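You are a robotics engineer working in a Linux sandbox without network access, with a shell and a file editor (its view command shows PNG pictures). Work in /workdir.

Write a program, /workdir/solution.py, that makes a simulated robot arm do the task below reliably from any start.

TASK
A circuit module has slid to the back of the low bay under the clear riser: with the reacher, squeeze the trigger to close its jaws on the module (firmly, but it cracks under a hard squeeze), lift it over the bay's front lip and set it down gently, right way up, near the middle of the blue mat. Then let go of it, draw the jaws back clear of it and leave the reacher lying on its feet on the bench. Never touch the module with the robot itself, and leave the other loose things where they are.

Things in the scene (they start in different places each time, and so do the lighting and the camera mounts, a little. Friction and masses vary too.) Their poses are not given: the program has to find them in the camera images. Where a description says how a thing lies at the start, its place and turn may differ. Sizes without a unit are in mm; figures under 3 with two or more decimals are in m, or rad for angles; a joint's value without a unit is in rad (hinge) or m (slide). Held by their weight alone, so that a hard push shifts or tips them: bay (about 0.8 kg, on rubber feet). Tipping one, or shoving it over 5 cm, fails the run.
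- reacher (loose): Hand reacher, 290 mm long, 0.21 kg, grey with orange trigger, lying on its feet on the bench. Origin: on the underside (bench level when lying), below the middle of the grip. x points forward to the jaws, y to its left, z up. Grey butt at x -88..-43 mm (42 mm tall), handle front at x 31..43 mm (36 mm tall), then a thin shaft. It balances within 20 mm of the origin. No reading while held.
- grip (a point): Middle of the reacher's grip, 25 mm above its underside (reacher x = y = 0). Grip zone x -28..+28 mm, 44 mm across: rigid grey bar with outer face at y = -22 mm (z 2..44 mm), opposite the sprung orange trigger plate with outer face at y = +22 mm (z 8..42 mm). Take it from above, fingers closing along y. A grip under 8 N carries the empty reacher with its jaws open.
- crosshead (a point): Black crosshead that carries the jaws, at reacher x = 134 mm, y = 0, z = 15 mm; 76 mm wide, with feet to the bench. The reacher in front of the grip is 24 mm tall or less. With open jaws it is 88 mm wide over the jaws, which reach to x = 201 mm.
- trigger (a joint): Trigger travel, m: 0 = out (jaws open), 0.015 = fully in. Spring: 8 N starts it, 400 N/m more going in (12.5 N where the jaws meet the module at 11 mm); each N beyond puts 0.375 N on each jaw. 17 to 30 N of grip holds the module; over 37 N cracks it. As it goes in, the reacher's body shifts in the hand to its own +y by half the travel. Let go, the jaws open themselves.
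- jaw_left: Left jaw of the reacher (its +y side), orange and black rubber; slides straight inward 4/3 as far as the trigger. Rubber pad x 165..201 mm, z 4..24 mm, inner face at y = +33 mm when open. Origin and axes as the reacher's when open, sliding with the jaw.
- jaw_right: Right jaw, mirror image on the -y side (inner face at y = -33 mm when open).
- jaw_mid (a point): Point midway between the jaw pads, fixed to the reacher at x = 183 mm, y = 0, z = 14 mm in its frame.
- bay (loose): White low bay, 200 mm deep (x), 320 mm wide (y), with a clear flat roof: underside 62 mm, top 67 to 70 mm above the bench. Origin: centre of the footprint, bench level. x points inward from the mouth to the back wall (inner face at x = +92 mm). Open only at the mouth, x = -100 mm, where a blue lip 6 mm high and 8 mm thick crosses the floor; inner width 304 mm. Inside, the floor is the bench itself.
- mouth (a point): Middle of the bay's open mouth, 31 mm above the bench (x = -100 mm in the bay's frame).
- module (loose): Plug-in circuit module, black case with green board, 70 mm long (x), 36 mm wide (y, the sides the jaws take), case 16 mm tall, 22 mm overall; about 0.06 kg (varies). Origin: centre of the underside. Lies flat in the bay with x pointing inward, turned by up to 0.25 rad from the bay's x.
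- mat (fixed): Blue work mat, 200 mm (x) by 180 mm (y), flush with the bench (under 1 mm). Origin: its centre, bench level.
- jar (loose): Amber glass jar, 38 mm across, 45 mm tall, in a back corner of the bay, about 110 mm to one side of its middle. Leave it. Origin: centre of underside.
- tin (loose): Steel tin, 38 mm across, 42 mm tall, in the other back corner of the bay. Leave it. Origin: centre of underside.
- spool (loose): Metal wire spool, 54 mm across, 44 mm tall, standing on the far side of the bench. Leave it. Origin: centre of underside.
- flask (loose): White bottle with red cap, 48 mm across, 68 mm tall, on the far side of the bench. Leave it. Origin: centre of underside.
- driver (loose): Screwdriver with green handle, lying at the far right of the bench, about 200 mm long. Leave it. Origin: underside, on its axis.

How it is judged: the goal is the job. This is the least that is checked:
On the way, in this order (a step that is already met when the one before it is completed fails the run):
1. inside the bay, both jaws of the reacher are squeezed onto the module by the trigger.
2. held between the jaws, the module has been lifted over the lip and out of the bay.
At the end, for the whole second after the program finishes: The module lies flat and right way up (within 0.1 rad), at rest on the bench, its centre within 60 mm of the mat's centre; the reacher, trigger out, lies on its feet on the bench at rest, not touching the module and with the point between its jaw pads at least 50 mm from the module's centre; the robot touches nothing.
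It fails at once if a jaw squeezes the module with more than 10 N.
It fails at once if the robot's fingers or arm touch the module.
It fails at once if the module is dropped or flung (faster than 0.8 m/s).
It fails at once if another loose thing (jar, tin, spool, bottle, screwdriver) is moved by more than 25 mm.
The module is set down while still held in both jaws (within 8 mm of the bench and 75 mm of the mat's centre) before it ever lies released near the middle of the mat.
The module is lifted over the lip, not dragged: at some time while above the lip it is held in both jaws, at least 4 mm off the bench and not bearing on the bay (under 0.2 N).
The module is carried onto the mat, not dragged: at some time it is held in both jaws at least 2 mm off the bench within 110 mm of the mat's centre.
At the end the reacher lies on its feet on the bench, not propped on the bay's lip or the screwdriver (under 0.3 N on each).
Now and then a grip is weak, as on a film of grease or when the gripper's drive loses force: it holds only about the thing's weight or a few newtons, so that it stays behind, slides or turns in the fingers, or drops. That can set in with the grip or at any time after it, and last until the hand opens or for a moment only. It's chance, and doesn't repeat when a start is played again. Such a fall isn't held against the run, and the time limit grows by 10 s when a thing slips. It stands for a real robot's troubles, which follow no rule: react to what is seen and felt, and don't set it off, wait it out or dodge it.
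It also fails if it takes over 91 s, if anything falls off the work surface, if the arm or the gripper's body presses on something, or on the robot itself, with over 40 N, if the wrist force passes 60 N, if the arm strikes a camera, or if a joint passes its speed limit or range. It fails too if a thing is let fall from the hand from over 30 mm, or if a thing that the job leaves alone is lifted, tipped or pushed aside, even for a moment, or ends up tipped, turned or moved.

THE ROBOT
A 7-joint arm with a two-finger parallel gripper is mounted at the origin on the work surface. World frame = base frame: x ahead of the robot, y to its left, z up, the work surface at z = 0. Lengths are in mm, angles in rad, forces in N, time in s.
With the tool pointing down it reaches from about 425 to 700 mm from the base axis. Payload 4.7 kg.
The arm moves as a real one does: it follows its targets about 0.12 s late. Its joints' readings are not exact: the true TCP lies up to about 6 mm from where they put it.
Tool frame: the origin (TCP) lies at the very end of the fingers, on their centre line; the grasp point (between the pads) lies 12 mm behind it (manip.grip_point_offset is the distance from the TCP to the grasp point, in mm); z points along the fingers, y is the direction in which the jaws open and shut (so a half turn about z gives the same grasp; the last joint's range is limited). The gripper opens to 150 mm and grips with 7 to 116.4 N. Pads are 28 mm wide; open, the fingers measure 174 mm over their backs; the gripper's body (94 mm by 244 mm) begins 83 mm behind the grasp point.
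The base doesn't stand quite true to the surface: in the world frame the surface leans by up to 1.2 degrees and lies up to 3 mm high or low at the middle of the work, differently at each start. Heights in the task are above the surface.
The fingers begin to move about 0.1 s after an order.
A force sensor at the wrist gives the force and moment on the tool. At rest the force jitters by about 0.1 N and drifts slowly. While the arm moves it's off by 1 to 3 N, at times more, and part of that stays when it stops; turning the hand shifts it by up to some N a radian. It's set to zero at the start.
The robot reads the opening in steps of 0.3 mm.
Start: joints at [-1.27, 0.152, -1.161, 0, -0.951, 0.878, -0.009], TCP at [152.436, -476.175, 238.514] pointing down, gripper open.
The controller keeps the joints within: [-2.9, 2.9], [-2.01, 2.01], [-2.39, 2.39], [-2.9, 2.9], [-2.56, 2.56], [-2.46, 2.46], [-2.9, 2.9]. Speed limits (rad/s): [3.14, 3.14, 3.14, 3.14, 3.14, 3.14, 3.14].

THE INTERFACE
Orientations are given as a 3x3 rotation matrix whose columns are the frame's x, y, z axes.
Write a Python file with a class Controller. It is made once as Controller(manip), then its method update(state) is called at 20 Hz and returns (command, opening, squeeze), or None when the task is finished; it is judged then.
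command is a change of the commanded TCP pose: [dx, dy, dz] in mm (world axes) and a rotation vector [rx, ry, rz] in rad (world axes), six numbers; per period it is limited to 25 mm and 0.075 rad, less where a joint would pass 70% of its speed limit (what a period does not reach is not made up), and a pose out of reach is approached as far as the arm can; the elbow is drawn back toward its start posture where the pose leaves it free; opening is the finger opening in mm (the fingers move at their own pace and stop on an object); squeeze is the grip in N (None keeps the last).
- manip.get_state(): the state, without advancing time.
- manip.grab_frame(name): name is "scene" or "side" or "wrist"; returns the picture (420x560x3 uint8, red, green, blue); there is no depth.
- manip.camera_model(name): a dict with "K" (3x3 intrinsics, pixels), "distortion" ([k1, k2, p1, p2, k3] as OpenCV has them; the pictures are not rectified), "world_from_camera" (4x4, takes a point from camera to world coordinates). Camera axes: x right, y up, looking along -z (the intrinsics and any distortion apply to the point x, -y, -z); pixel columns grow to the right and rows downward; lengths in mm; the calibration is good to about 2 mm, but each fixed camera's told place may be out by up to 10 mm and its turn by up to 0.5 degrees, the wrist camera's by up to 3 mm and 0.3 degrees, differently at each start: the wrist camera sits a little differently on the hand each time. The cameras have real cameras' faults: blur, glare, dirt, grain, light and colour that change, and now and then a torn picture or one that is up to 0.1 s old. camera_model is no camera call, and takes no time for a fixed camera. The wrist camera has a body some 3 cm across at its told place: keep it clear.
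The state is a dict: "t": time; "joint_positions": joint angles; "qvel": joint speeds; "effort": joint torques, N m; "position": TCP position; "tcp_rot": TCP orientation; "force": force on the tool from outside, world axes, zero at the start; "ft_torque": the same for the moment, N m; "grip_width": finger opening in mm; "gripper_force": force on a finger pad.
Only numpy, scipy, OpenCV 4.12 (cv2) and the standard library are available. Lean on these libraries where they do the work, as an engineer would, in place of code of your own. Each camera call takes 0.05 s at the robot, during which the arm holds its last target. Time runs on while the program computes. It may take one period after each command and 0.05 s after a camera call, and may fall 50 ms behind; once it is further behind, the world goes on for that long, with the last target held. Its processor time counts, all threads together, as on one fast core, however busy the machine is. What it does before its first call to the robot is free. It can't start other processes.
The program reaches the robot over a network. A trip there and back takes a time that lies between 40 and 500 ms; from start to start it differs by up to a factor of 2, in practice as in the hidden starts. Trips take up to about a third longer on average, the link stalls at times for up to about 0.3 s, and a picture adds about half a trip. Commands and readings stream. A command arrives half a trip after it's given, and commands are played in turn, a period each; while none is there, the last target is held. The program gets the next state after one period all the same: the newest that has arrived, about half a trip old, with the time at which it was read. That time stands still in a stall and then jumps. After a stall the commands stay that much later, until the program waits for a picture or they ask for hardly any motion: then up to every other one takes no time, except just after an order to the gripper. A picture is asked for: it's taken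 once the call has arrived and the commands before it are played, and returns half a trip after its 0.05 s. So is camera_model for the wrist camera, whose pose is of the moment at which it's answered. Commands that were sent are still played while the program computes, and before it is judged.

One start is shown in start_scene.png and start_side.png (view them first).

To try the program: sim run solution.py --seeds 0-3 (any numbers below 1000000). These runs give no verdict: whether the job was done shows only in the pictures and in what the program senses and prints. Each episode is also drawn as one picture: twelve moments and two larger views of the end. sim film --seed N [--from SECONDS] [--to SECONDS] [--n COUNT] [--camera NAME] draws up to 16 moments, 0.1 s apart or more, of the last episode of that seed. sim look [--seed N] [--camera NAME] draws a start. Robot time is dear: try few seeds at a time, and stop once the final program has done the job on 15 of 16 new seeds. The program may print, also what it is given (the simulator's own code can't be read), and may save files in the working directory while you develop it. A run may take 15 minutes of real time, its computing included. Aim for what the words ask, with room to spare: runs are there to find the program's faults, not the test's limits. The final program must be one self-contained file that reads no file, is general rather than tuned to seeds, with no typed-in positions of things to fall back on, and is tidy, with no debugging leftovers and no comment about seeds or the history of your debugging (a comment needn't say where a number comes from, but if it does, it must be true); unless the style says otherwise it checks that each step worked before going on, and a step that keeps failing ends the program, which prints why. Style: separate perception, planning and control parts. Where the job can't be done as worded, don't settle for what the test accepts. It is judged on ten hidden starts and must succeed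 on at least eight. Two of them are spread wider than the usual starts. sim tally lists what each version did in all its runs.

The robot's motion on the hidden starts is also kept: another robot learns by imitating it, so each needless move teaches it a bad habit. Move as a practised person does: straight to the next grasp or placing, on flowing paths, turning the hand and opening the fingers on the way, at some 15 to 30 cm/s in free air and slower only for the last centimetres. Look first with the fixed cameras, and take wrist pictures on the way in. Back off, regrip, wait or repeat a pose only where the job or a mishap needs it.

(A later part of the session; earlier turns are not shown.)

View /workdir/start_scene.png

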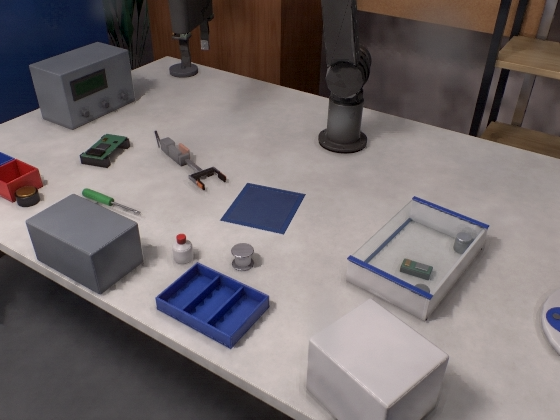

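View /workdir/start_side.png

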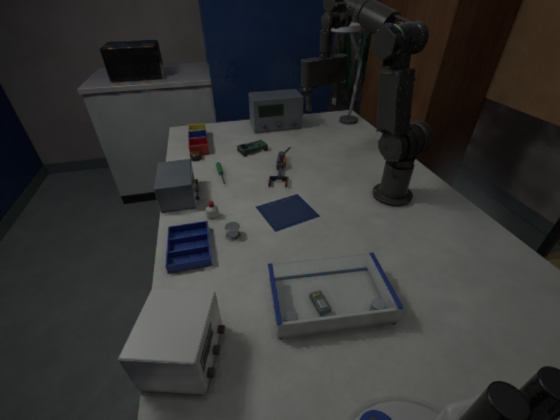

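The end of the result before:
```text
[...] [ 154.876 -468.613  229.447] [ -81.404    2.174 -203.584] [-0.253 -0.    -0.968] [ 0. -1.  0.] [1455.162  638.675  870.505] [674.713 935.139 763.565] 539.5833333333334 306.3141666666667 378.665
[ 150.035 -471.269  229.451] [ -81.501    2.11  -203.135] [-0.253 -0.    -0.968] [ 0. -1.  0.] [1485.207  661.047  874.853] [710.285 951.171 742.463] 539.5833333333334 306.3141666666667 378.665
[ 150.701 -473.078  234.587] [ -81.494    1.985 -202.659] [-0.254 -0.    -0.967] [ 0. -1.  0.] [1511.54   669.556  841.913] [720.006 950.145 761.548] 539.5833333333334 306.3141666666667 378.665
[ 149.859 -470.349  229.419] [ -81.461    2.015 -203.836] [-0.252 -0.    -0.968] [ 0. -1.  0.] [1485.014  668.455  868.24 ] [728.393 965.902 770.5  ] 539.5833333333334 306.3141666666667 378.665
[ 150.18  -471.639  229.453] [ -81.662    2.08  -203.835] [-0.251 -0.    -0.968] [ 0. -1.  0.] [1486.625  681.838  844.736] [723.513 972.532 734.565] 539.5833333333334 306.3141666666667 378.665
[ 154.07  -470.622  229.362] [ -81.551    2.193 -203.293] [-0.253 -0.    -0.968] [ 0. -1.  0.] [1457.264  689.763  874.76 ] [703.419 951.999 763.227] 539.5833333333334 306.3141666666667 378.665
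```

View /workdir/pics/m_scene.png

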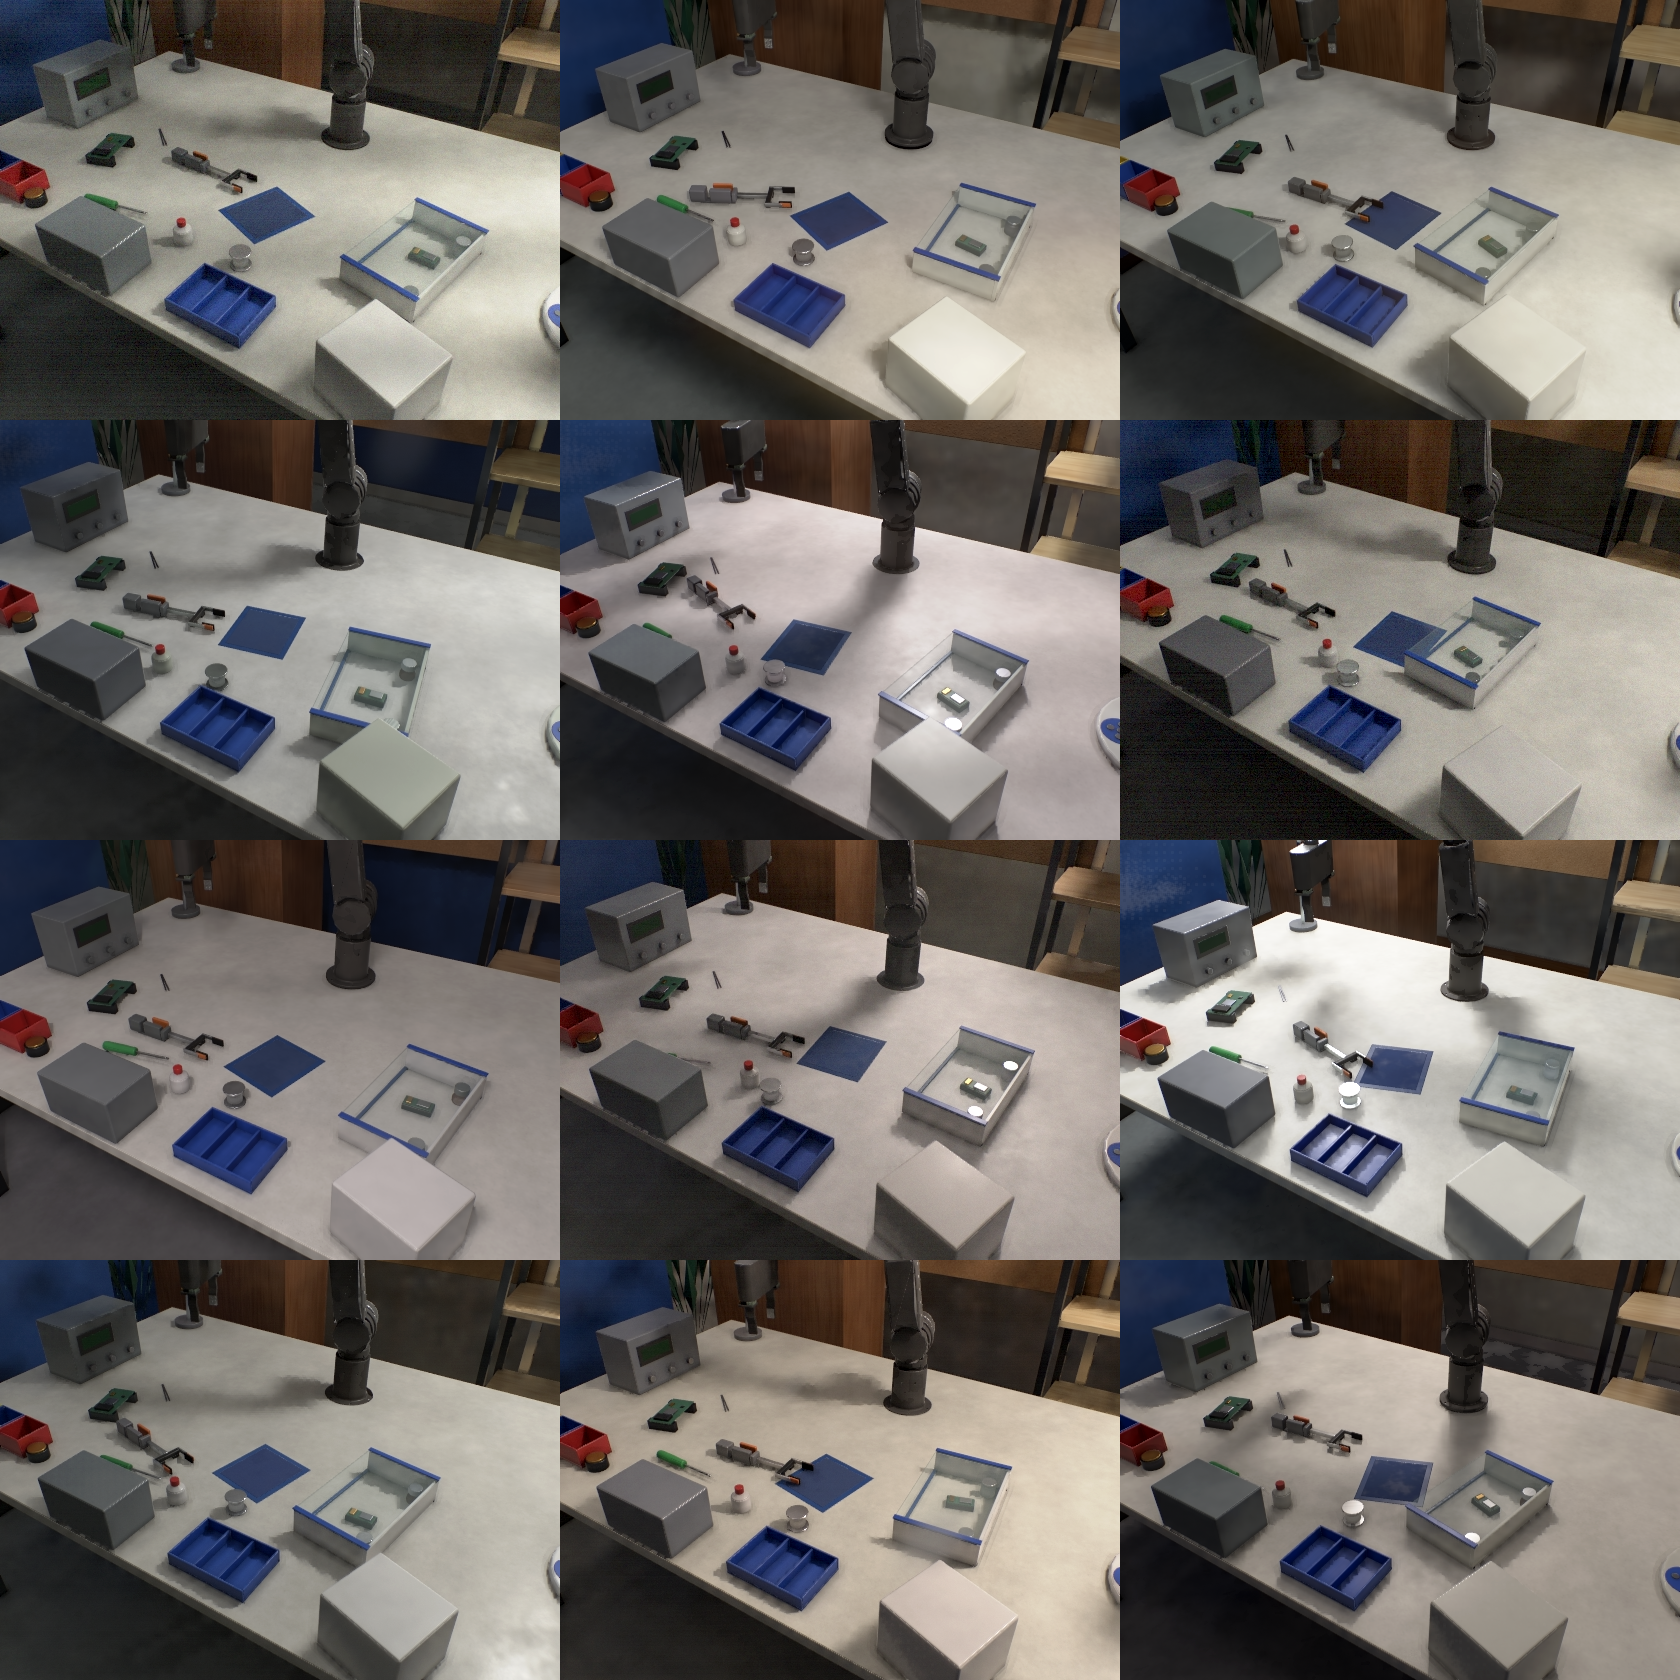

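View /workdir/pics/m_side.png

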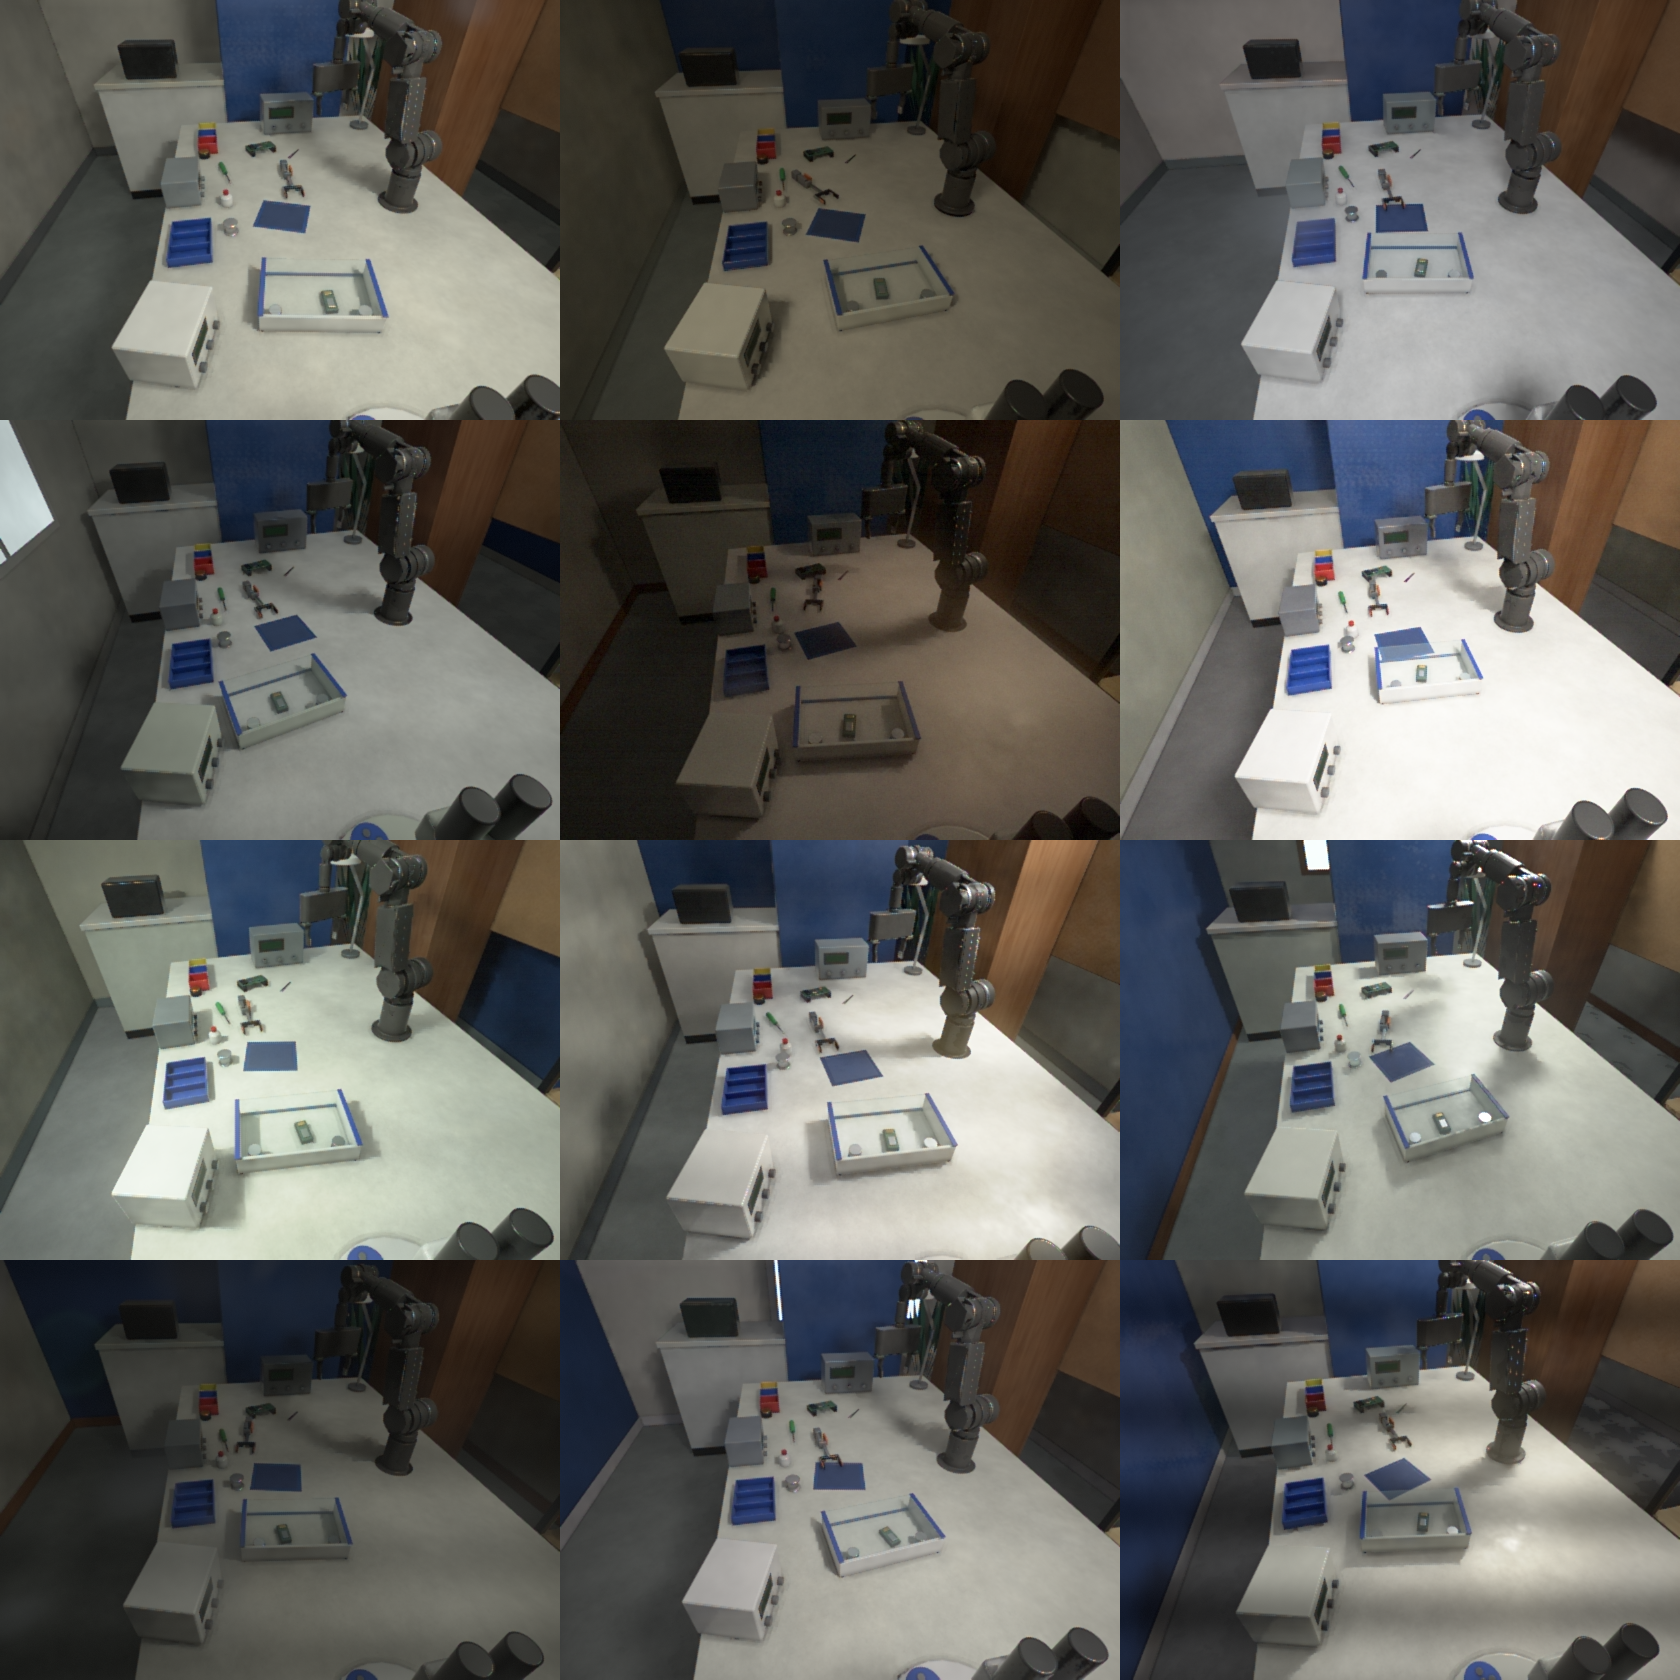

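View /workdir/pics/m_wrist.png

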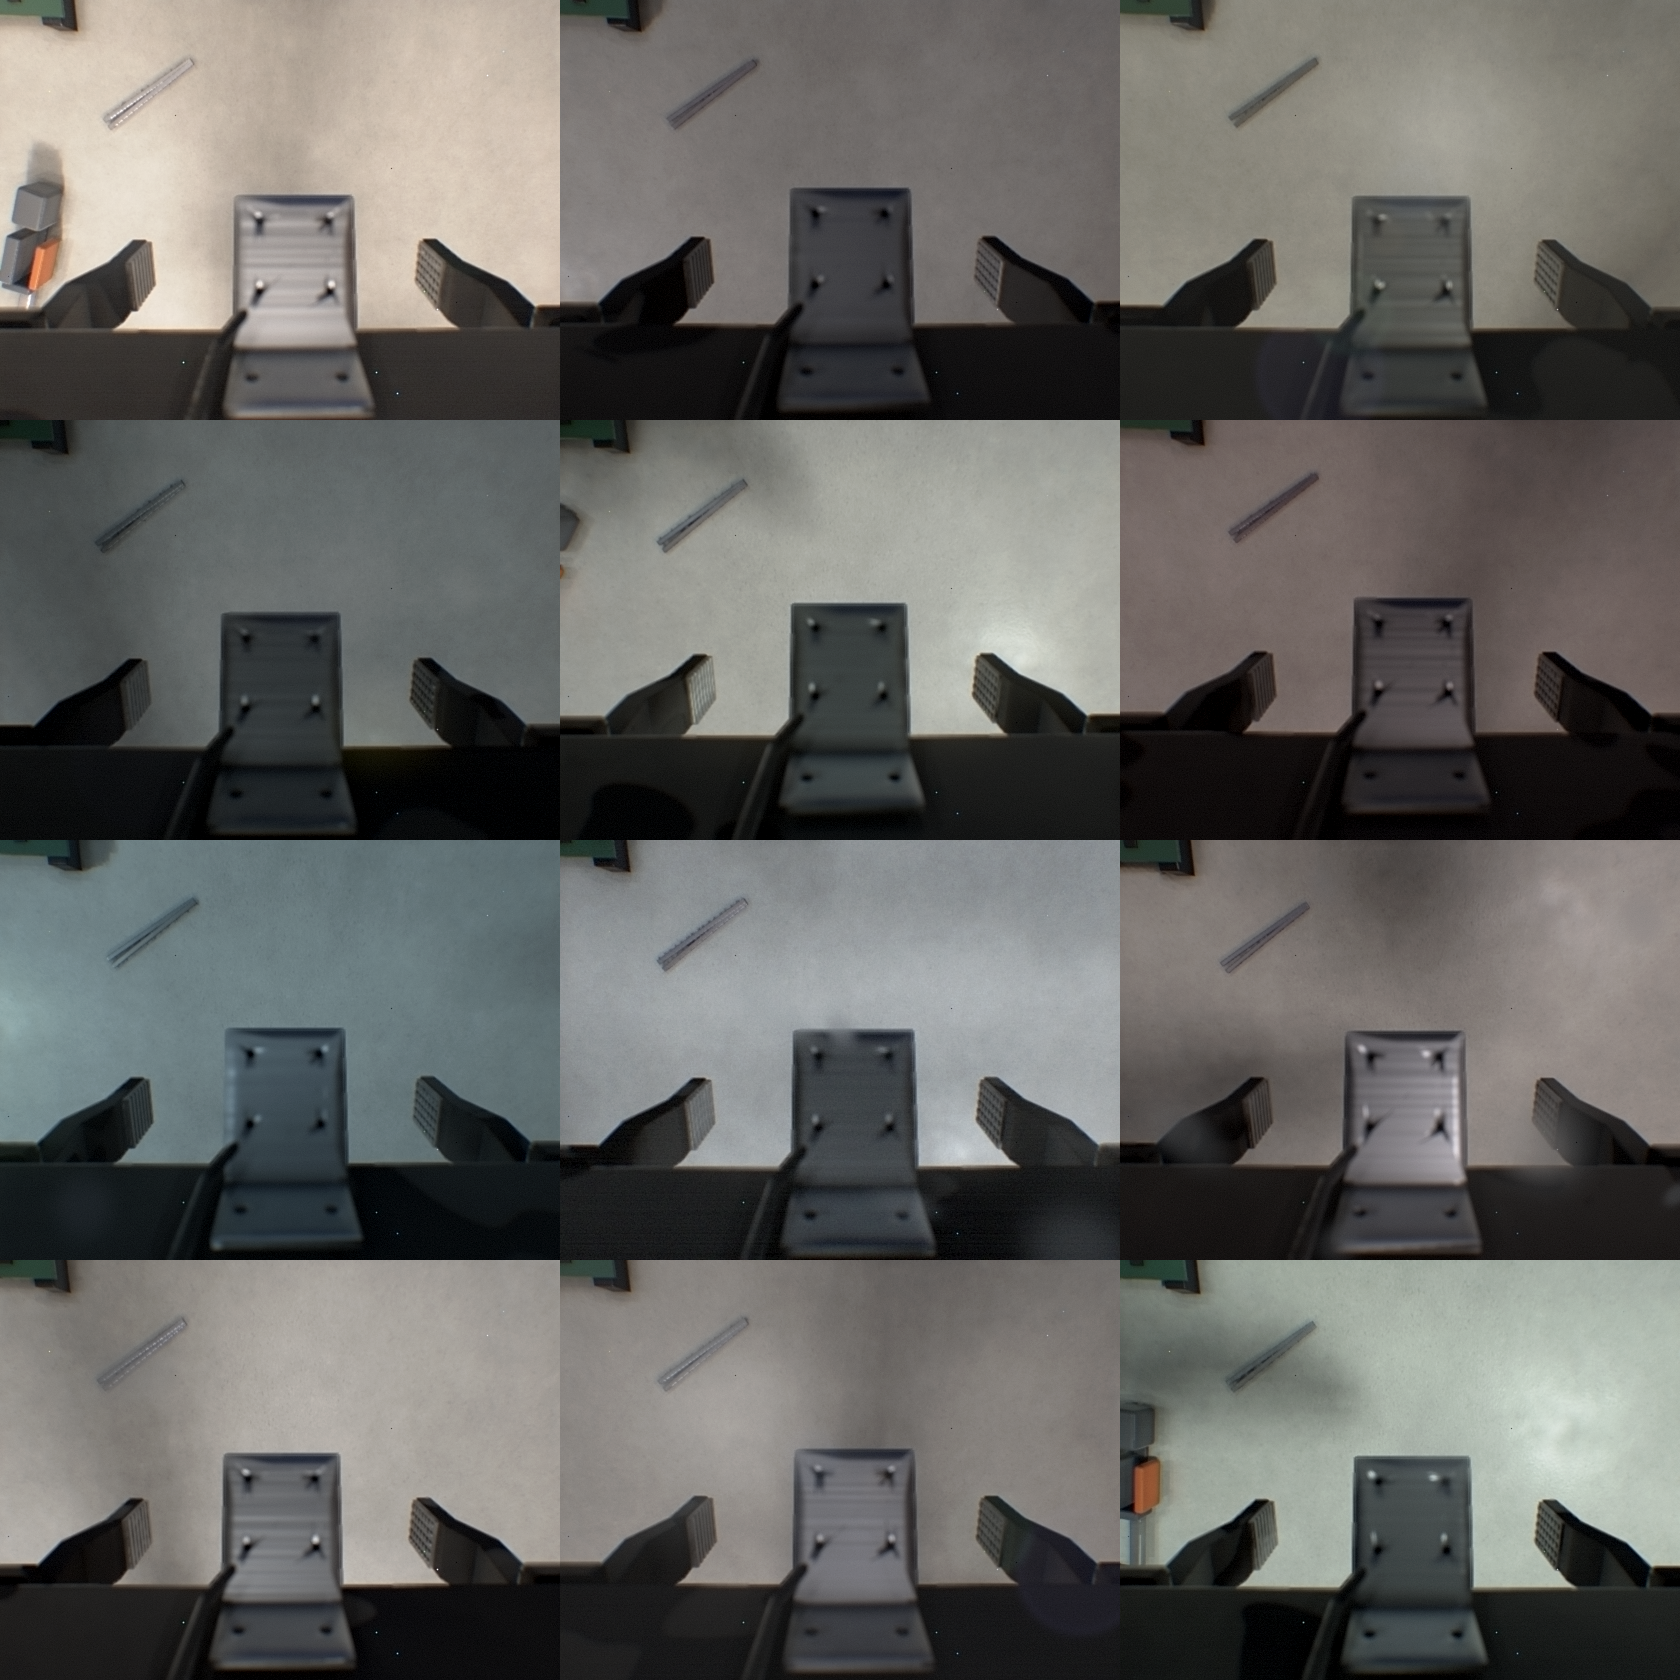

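```bash
cd /workdir; cat > m1.py <<'E'
import pickle,glob,cv2,numpy as np
D=[pickle.load(open(f,'rb')) for f in sorted(glob.glob('data/s0_*'))]
def proj(m,P):
    T=np.linalg.inv(m['world_from_camera']);c=(P@T[:3,:3].T+T[:3,3])*[1,-1,-1]
    return (c[...,:2]/c[...,2:])*[m['K'][0,0],m['K'][1,1]]+m['K'][:2,2]
ys=np.arange(-600,650,2.5);xs=np.arange(200,900,2.5)
Y,X=np.meshgrid(ys,xs);P=np.dstack([X,Y,0*X])
o=[]
for d in D:
    uv=proj(d['scene_m'],P).astype('f4');im=cv2.remap(d['scene'],uv,None,1)
    for x in range(200,900,100):
        for y in range(-600,650,100): cv2.circle(im,(int((y+600)/2.5),int((x-200)/2.5)),2 if (x==500 and y==0) else 1,(255,0,255),-1)
    o.append(im)
cv2.imwrite('pics/top.png',np.vstack([np.hstack(o[i*3:i*3+3]) for i in range(4)])[...,::-1])
E
python3 m1.py
```

View /workdir/pics/top.png

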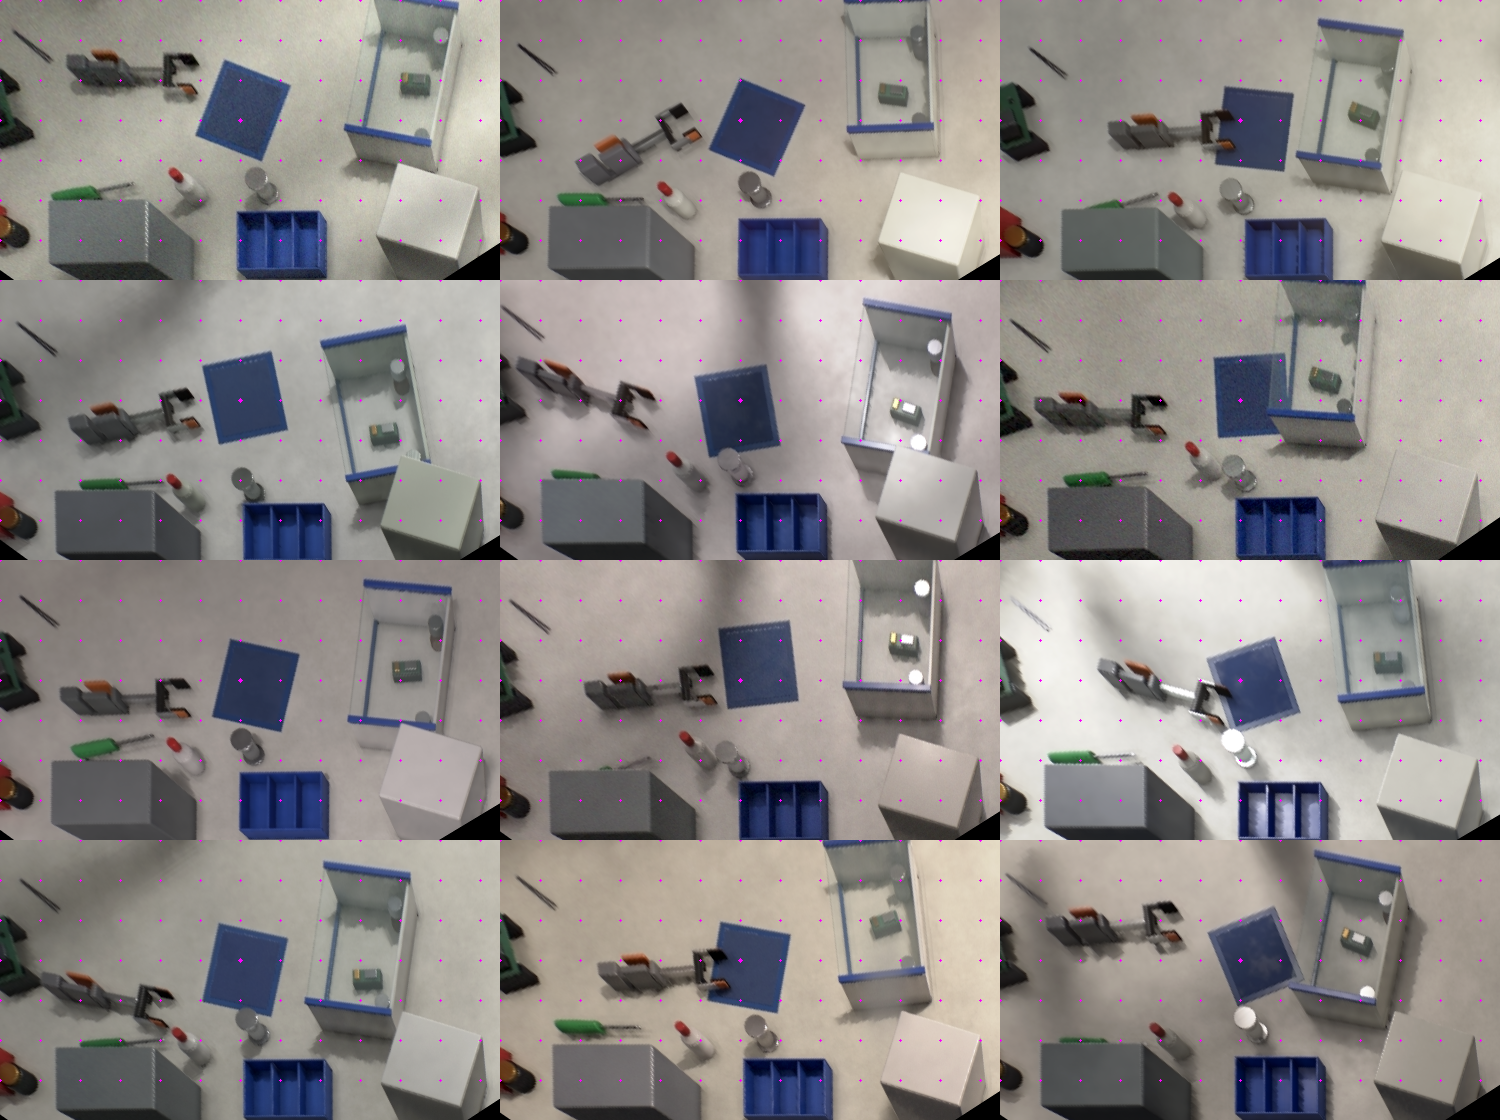

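```bash
cd /workdir; cat > pbase.txt <<'E'
import numpy as np, pickle
from scipy.spatial.transform import Rotation as Ro
def down(yaw):
    c,s=np.cos(yaw),np.sin(yaw); return np.array([[c,s,0],[s,-c,0],[0,0,-1.]])
class Base:
    def __init__(s,m):
        s.m=m; s.st=m.get_state(); s.p=s.st['position'].copy(); s.R=s.st['tcp_rot'].copy(); s.op=150; s.sq=7.5
        s.log=[]; s.pics=[]; s.g=s.run()
    def update(s,st):
        s.st=st
        try: c=next(s.g)
        except StopIteration:
            pickle.dump((s.log,s.pics),open(s.name,'wb')); return None
        if c is None: c=np.zeros(6)
        s.log.append(dict(st,cp=s.p.copy(),cR=s.R.copy(),op=s.op,sq=s.sq))
        return c,s.op,s.sq
    def go(s,p,yaw,v=200):
        p0,R0=s.p.copy(),s.R.copy(); p=np.array(p,float); w=Ro.from_matrix(down(yaw)@R0.T).as_rotvec()
        n=int(max(np.linalg.norm(p-p0)/v*1.5,np.linalg.norm(w)/.9*1.5,.4)*20); l=0
        for i in range(1,n+1):
            u=i/n;u=u*u*(3-2*u); d=u-l;l=u
            s.p=p0+u*(p-p0); s.R=Ro.from_rotvec(u*w).as_matrix()@R0
            yield np.r_[d*(p-p0),d*w]
    def wait(s,t):
        for i in range(int(t*20)): yield
    def snap(s,*ns):
        for n in ns: s.pics.append((n,s.m.grab_frame(n),s.m.camera_model(n),s.m.get_state()))
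E
cat pbase.txt > probe1.py; cat >> probe1.py <<'E'
class Controller(Base):
    name='data/p1.pkl'
    def run(s):
        yield from s.wait(.5)
        s.snap('scene','side','wrist')
        for p,y in [((330,-300,120),1.55),((430,-260,80),1.55),((430,-160,60),1.55),((430,-80,50),1.55),((330,-90,50),1.55),((330,-220,50),1.55),((530,-220,50),1.55),((520,-90,50),1.55),((430,400,110),1.55),((415,510,95),1.55)]:
            yield from s.go(p,y); yield from s.wait(.6); s.snap('wrist')
E
sim run probe1.py --seeds 0; cat > a1.py <<'E'
import pickle,cv2,numpy as np,sys
from scipy.spatial.transform import Rotation as Ro
np.set_printoptions(precision=2,suppress=True,linewidth=190)
L,P=pickle.load(open('data/p1.pkl','rb'))
W=[p[1] for p in P[3:]]
cv2.imwrite('pics/w.png',np.vstack([np.hstack([w[:330] for w in (W+W)[i*3:i*3+3]]) for i in range(4)])[...,::-1])
for l in L[:130:3]+L[130::8]: print('%.2f'%l['t'],l['cp'],l['position']-l['cp'],Ro.from_matrix(l['tcp_rot']@l['cR'].T).as_rotvec()*1000,l['force'],l['ft_torque'],'%.2f'%l['joint_positions'][6])
E
python3 a1.py; python3 -c "import matplotlib"
```

View /workdir/pics/w.png

```text
seed 0: ran (26.02 s)
  peaks (forces smoothed over 0.04 s; joint_speed as a share of its limit): {'wrist_N': 7.11, 'joint_speed': 0.21}
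seed 0 drawn, picture: /workdir/pics/film_13_0.png
1 run
0.00 [ 153.55 -469.18  229.46] [0. 0. 0.] [0. 0. 0.] [0. 0. 0.] [-0. -0. -0.] -0.01
0.09 [ 153.55 -469.18  229.46] [ 0.27 -0.7   1.26] [-3.06 -0.89  0.16] [ 0.03 -0.82  4.65] [-0.08 -0.02 -0.  ] -0.01
0.23 [ 153.55 -469.18  229.46] [ 0.33 -0.72  1.48] [-3.3  -0.99  0.26] [ 0.11 -0.6   5.06] [-0.07 -0.03  0.  ] -0.01
0.38 [ 153.55 -469.18  229.46] [ 0.35 -0.69  1.38] [-3.2  -0.94  0.32] [ 0.02 -0.64  4.99] [-0.08 -0.02 -0.01] -0.01
1.45 [ 156.38 -466.46  227.71] [-2.55 -3.16  2.64] [-1.7  -0.6   5.69] [ 0.04 -0.52  3.06] [-0.05 -0.01  0.  ] -0.01
1.62 [ 164.27 -458.9   222.81] [-10.45 -10.67   7.45] [-0.38 -0.58 20.64] [-0.06 -0.22  2.81] [-0.03 -0.01  0.01] -0.01
1.77 [ 176.33 -447.34  215.33] [-21.3  -22.99  16.44] [-7.39 -2.8  30.23] [-0.19 -0.27  3.28] [-0.08  0.    0.  ] 0.01
1.89 [ 191.66 -432.63  205.82] [-34.44 -35.29  24.78] [-15.04   0.96  42.2 ] [-1.66 -1.31  3.04] [-0.12  0.27 -0.01] 0.03
2.05 [ 209.38 -415.65  194.83] [-35.83 -41.31  29.82] [-19.15  -3.68  58.74] [ 0.74 -0.45  3.2 ] [-0.03  0.05  0.  ] 0.09
2.22 [ 228.59 -397.23  182.91] [-38.27 -43.36  31.57] [-17.83  -2.99  63.45] [-1.2  -1.37  3.33] [-0.02  0.03  0.  ] 0.16
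2.37 [ 248.39 -378.25  170.63] [-41.92 -44.92  34.06] [-12.76  -0.27  72.62] [-0.69 -0.3   2.75] [-0.01  0.02  0.01] 0.24
2.52 [ 267.89 -359.55  158.53] [-42.3  -45.21  34.03] [-13.22   0.94  70.61] [-1.28 -0.94  2.74] [-0.01  0.01  0.  ] 0.33
2.67 [ 286.2  -341.99  147.17] [-42.16 -44.46  33.82] [-12.23   2.34  69.59] [ 0.26 -0.42  2.55] [-0.01 -0.02  0.  ] 0.43
2.82 [ 302.43 -326.43  137.1 ] [-39.66 -40.04  31.54] [-9.99  5.28 62.82] [ 0.52 -0.03  2.61] [ 0.01 -0.03  0.  ] 0.52
2.96 [ 315.68 -313.73  128.88] [-35.17 -34.91  28.79] [-9.57  7.31 56.18] [-0.03 -0.38  3.43] [-0.01 -0.03 -0.  ] 0.61
3.12 [ 325.06 -304.74  123.07] [-24.72 -24.8   23.75] [-10.68   8.23  47.59] [1.87 0.57 2.1 ] [ 0.08 -0.11  0.01] 0.71
3.26 [ 329.67 -300.31  120.2 ] [-16.72 -16.89  19.25] [-13.09   8.17  31.82] [1.57 0.24 2.88] [ 0.08 -0.09 -0.  ] 0.77
3.42 [ 330. -300.  120.] [-5.95 -6.98 14.08] [-17.27   6.22  11.98] [0.3  0.32 2.97] [ 0.1  -0.06  0.  ] 0.83
3.57 [ 330. -300.  120.] [-1.14 -4.92 11.29] [-22.16   4.24   1.84] [ 0.83 -0.6   2.48] [ 0.06 -0.07 -0.  ] 0.85
3.72 [ 330. -300.  120.] [-0.74 -5.65  9.93] [-23.6    4.87  -1.92] [ 0.21 -0.55  2.69] [ 0.02 -0.02 -0.  ] 0.86
3.87 [ 330. -300.  120.] [-0.5  -5.86  9.4 ] [-23.55   4.91  -1.96] [ 0.44 -0.46  2.66] [ 0.04 -0.03 -0.  ] 0.86
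4.42 [ 333.83 -298.47  118.47] [-5.03 -8.65 10.59] [-24.48   5.36  -4.09] [ 0.31 -0.31  2.71] [ 0.03 -0.03 -0.  ] 0.86
4.58 [ 350.86 -291.65  111.65] [-22.08 -15.57  17.4 ] [-24.54   5.29  -3.95] [ 0.21 -0.27  2.75] [ 0.04 -0.01 -0.01] 0.86
4.72 [ 375.59 -281.76  101.76] [-45.   -25.24  23.96] [-22.42   7.66 -11.53] [-0.21 -1.06  2.88] [0.   0.01 0.01] 0.87
4.88 [ 401.42 -271.43   91.43] [-58.44 -29.53  24.81] [-21.35  16.08 -13.03] [-2.04 -2.65  2.19] [-0.08  0.21 -0.01] 0.90
5.03 [ 421.76 -263.3    83.3 ] [-49.06 -23.81  23.88] [-20.55  10.9   -2.92] [-0.3  -2.75  2.34] [-0.2   0.12 -0.  ] 0.95
5.14 [ 430. -260.   80.] [-36.62 -16.32  19.29] [-19.43  11.23   4.9 ] [-0.36  0.66  0.62] [ 0.2  -0.15  0.02] 0.99
5.32 [ 430. -260.   80.] [-11.62  -8.3   10.91] [-21.53   7.96   2.35] [ 1.65 -0.36  1.56] [ 0.06 -0.12  0.  ] 1.03
5.47 [ 430. -260.   80.] [-1.13 -6.42  8.34] [-24.05   3.77  -0.59] [ 0.98 -0.43  2.66] [ 0.04 -0.1   0.  ] 1.05
5.62 [ 430. -260.   80.] [-0.09 -6.91  8.89] [-24.9    2.46  -2.48] [ 0.41 -0.37  2.95] [ 0.03 -0.03 -0.  ] 1.05
5.78 [ 430. -260.   80.] [-0.36 -6.75  9.05] [-24.38   3.3   -2.82] [ 0.71 -0.77  2.78] [ 0.02 -0.05  0.01] 1.05
6.33 [ 430.   -249.6    77.92] [ -0.89 -16.82  11.08] [-23.5    4.78  -2.86] [ 0.37 -0.49  2.8 ] [ 0.04 -0.02 -0.  ] 1.05
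6.47 [ 430.   -224.8    72.96] [ -1.12 -42.04  16.08] [-24.52   5.29  -4.33] [ 0.14 -0.44  2.92] [ 0.02 -0.02 -0.  ] 1.05
6.64 [ 430.   -195.2    67.04] [ -0.55 -68.21  20.88] [-30.88  -0.2  -19.19] [-0.05 -3.69  3.58] [-0.23  0.05 -0.02] 1.08
6.78 [ 430.   -170.4    62.08] [  1.67 -67.05  20.89] [-29.51  -2.21 -12.92] [-1.34 -4.44  1.94] [-0.31  0.15 -0.  ] 1.12
6.93 [ 430. -160.   60.] [  0.79 -41.78  17.26] [-23.98   6.28  -1.91] [-0.66  0.94  4.19] [ 0.16  0.08 -0.01] 1.17
7.08 [ 430. -160.   60.] [  1.21 -16.31  12.44] [-23.81   5.52   2.64] [1.01 1.4  3.17] [ 0.2  -0.07  0.  ] 1.22
7.21 [ 430. -160.   60.] [ 0.27 -6.82 10.  ] [-23.75   5.65   1.6 ] [0.32 1.35 2.71] [ 0.19 -0.04 -0.  ] 1.24
7.38 [ 430. -160.   60.] [-0.25 -6.17  9.37] [-24.28   4.74  -1.31] [ 0.51 -0.49  2.83] [ 0.03 -0.03  0.01] 1.24
7.53 [ 430. -160.   60.] [-0.5  -6.1   9.19] [-24.28   4.88  -1.34] [ 0.5  -0.57  2.74] [ 0.02 -0.02  0.01] 1.24
8.10 [ 430.   -147.5    58.44] [ -1.21 -19.53  10.62] [-24.17   5.22  -3.76] [ 0.65 -0.31  2.9 ] [ 0.03 -0.03 -0.01] 1.24
8.27 [ 430. -120.   55.] [ -1.62 -46.87  13.94] [-23.99   5.55  -5.11] [ 0.41 -0.33  2.91] [ 0.04 -0.01  0.01] 1.24
8.42 [430.   -92.5   51.56] [ -3.62 -71.6   16.06] [-30.     5.24 -21.46] [-0.3  -3.65  3.22] [-0.24  0.   -0.2 ] 1.27
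8.55 [430. -80.  50.] [ -1.67 -56.15  14.78] [-25.32   4.28  -0.58] [ 0.13 -3.94  2.26] [-0.25  0.07  0.  ] 1.30
8.60 [430. -80.  50.] [ -1.18 -44.81  13.64] [-24.79   4.31   1.65] [ 0.06 -3.88  1.99] [-0.25  0.06  0.01] 1.33
9.02 [430. -80.  50.] [-1.07 -6.9   9.13] [-24.2    5.01   0.64] [ 0.33 -0.51  2.97] [ 0.03 -0.02 -0.  ] 1.41
9.85 [404.07 -82.59  50.  ] [24.57 -4.24  8.91] [-24.14   5.21  -3.02] [ 0.87 -0.67  2.83] [ 0.02 -0.07  0.01] 1.41
10.24 [334.86 -89.51  50.  ] [52.49 -2.01  9.73] [-25.81  -2.61  -2.51] [-1.    0.78  3.44] [ 0.03 -0.03  0.01] 1.38
10.65 [330. -90.  50.] [-0.21 -6.4   9.76] [-24.11   6.07  -3.17] [-0.23 -0.84  3.21] [0.02 0.07 0.  ] 1.33
11.43 [330.   -94.02  50.  ] [-1.37 -3.05  8.99] [-24.22   5.45  -3.55] [ 0.44 -0.5   2.83] [ 0.02 -0.02 -0.01] 1.33
11.83 [ 330.   -160.13   50.  ] [-4.43 47.77  6.66] [-23.08   8.66  -2.5 ] [-0.59  0.03  2.13] [ 0.13  0.02 -0.  ] 1.28
12.24 [ 330.   -218.96   50.  ] [-5.17 34.1   6.22] [-22.59  10.09  -4.59] [0.77 0.39 2.46] [ 0.04 -0.05 -0.  ] 1.10
12.63 [ 330. -220.   50.] [-3.58 -7.36  7.94] [-22.     5.56 -15.66] [1.76 1.6  3.24] [ 0.21 -0.22 -0.  ] 1.02
13.46 [ 335.6 -220.    50. ] [-6.11 -6.09  9.02] [-23.01   4.35  -2.52] [ 0.35 -0.38  3.03] [ 0.03 -0.01 -0.  ] 1.01
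13.86 [ 390.95 -220.     50.  ] [-45.6   -9.14   9.03] [-22.65   4.66 -11.05] [-1.1  -0.41  2.88] [ 0.02  0.06 -0.  ] 1.03
14.26 [ 469.05 -220.     50.  ] [-61.3   -8.05   8.88] [-22.88   5.36  -6.51] [ 0.42 -1.04  1.87] [ 0.03 -0.01 -0.  ] 1.10
14.65 [ 524.4 -220.    50. ] [-40.88  -6.35   8.35] [-22.73   5.63  -2.55] [ 0.16 -1.18  3.33] [ 0.02 -0.05  0.  ] 1.17
15.06 [ 530. -220.   50.] [-0.73 -5.08  8.21] [-23.99   2.48   0.32] [ 0.86 -0.27  3.29] [ 0.03 -0.09 -0.01] 1.20
15.46 [ 529.92 -218.96   50.  ] [-1.36 -6.41  9.18] [-23.06   7.74  -1.04] [ 0.21 -0.3   2.92] [ 0.03  0.01 -0.  ] 1.20
16.25 [ 525.39 -160.13   50.  ] [  3.98 -65.18   9.23] [-26.02   0.34 -16.03] [ 1.19 -1.56  3.07] [-0.03 -0.06  0.01] 1.22
16.66 [520.31 -94.02  50.  ] [  3.29 -57.18   9.4 ] [-23.86   7.51  10.16] [0.85 0.26 3.  ] [ 0.1  -0.09  0.19] 1.32
17.04 [520. -90.  50.] [-0.73 -8.04  9.34] [-24.21   5.9    5.97] [-0.09 -2.39  3.43] [-0.12  0.03 -0.  ] 1.41
17.87 [519.81 -88.97  50.13] [-0.93 -7.87  8.91] [-24.16   5.11  -2.98] [ 0.37 -0.43  2.79] [ 0.02 -0.02 -0.  ] 1.43
18.27 [515.63 -66.19  52.92] [  1.96 -29.18   6.69] [-24.25   4.96  -9.17] [ 0.37 -1.05  2.8 ] [-0.02 -0.03 -0.01] 1.43
18.68 [506.94 -18.88  58.71] [  7.43 -50.47   3.64] [-24.42   4.02  -2.39] [ 1.16 -0.53  2.51] [ 0.02 -0.07  0.01] 1.48
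19.08 [495.05  45.83  66.63] [ 10.07 -66.99   1.8 ] [-24.68   4.77  -2.79] [-0.36 -0.87  1.71] [ 0.   -0.03 -0.  ] 1.57
19.47 [481.28 120.8   75.81] [ 13.74 -79.74   0.35] [-25.01   0.82  -3.04] [-0.64 -0.95  2.36] [ 0.01 -0.01  0.  ] 1.69
19.88 [466.94 198.89  85.37] [  8.44 -79.74  -3.97] [-26.32   9.56  -1.38] [-1.35 -1.49  1.53] [ 0.    0.02 -0.01] 1.85
20.28 [453.33 272.96  94.44] [  7.92 -74.88  -0.6 ] [-25.32   3.75   1.99] [ 0.62 -1.09  3.58] [ 0.01 -0.03 -0.  ] 2.01
20.67 [441.78 335.89 102.15] [  5.85 -67.63   0.13] [-24.94   4.47   1.95] [ 0.77 -0.54  1.94] [ 0.03 -0.02 -0.  ] 2.14
21.07 [433.58 380.53 107.62] [  6.47 -49.45   3.45] [-22.95   3.2   -2.05] [ 0.85 -0.92  2.99] [ 0.03 -0.02 -0.  ] 2.24
21.46 [430.05 399.74 109.97] [  2.46 -26.05   6.53] [-23.96   4.93  -3.55] [ 0.   -0.17  2.86] [ 0.05 -0.02  0.  ] 2.31
21.88 [430. 400. 110.] [-1.04 -7.37  8.98] [-24.04   5.04  -3.56] [ 0.39 -0.25  3.11] [ 0.03 -0.02  0.  ] 2.34
22.81 [428.62 410.15 108.62] [  0.45 -17.03  10.53] [-23.87   4.73  -3.59] [ 0.32 -0.46  2.95] [ 0.01 -0.03 -0.01] 2.34
23.19 [418.48 484.49  98.48] [ 12.04 -77.94  17.36] [-35.66   5.44 -16.82] [ 0.9  -3.47  2.11] [-0.27 -0.21 -0.01] 2.37
23.62 [415. 510.  95.] [ -2.61 -14.98   9.35] [-23.43   5.96   0.15] [1.94 0.42 3.07] [ 0.07 -0.09 -0.01] 2.47
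24.02 [415. 510.  95.] [-2.99 -5.59  9.04] [-23.62   5.78  -1.05] [ 0.47 -0.45  2.63] [-0.01 -0.05 -0.  ] 2.48
Traceback (most recent call last):
  File "<string>", line 1, in <module>
    import matplotlib
ModuleNotFoundError: No module named 'matplotlib'
```

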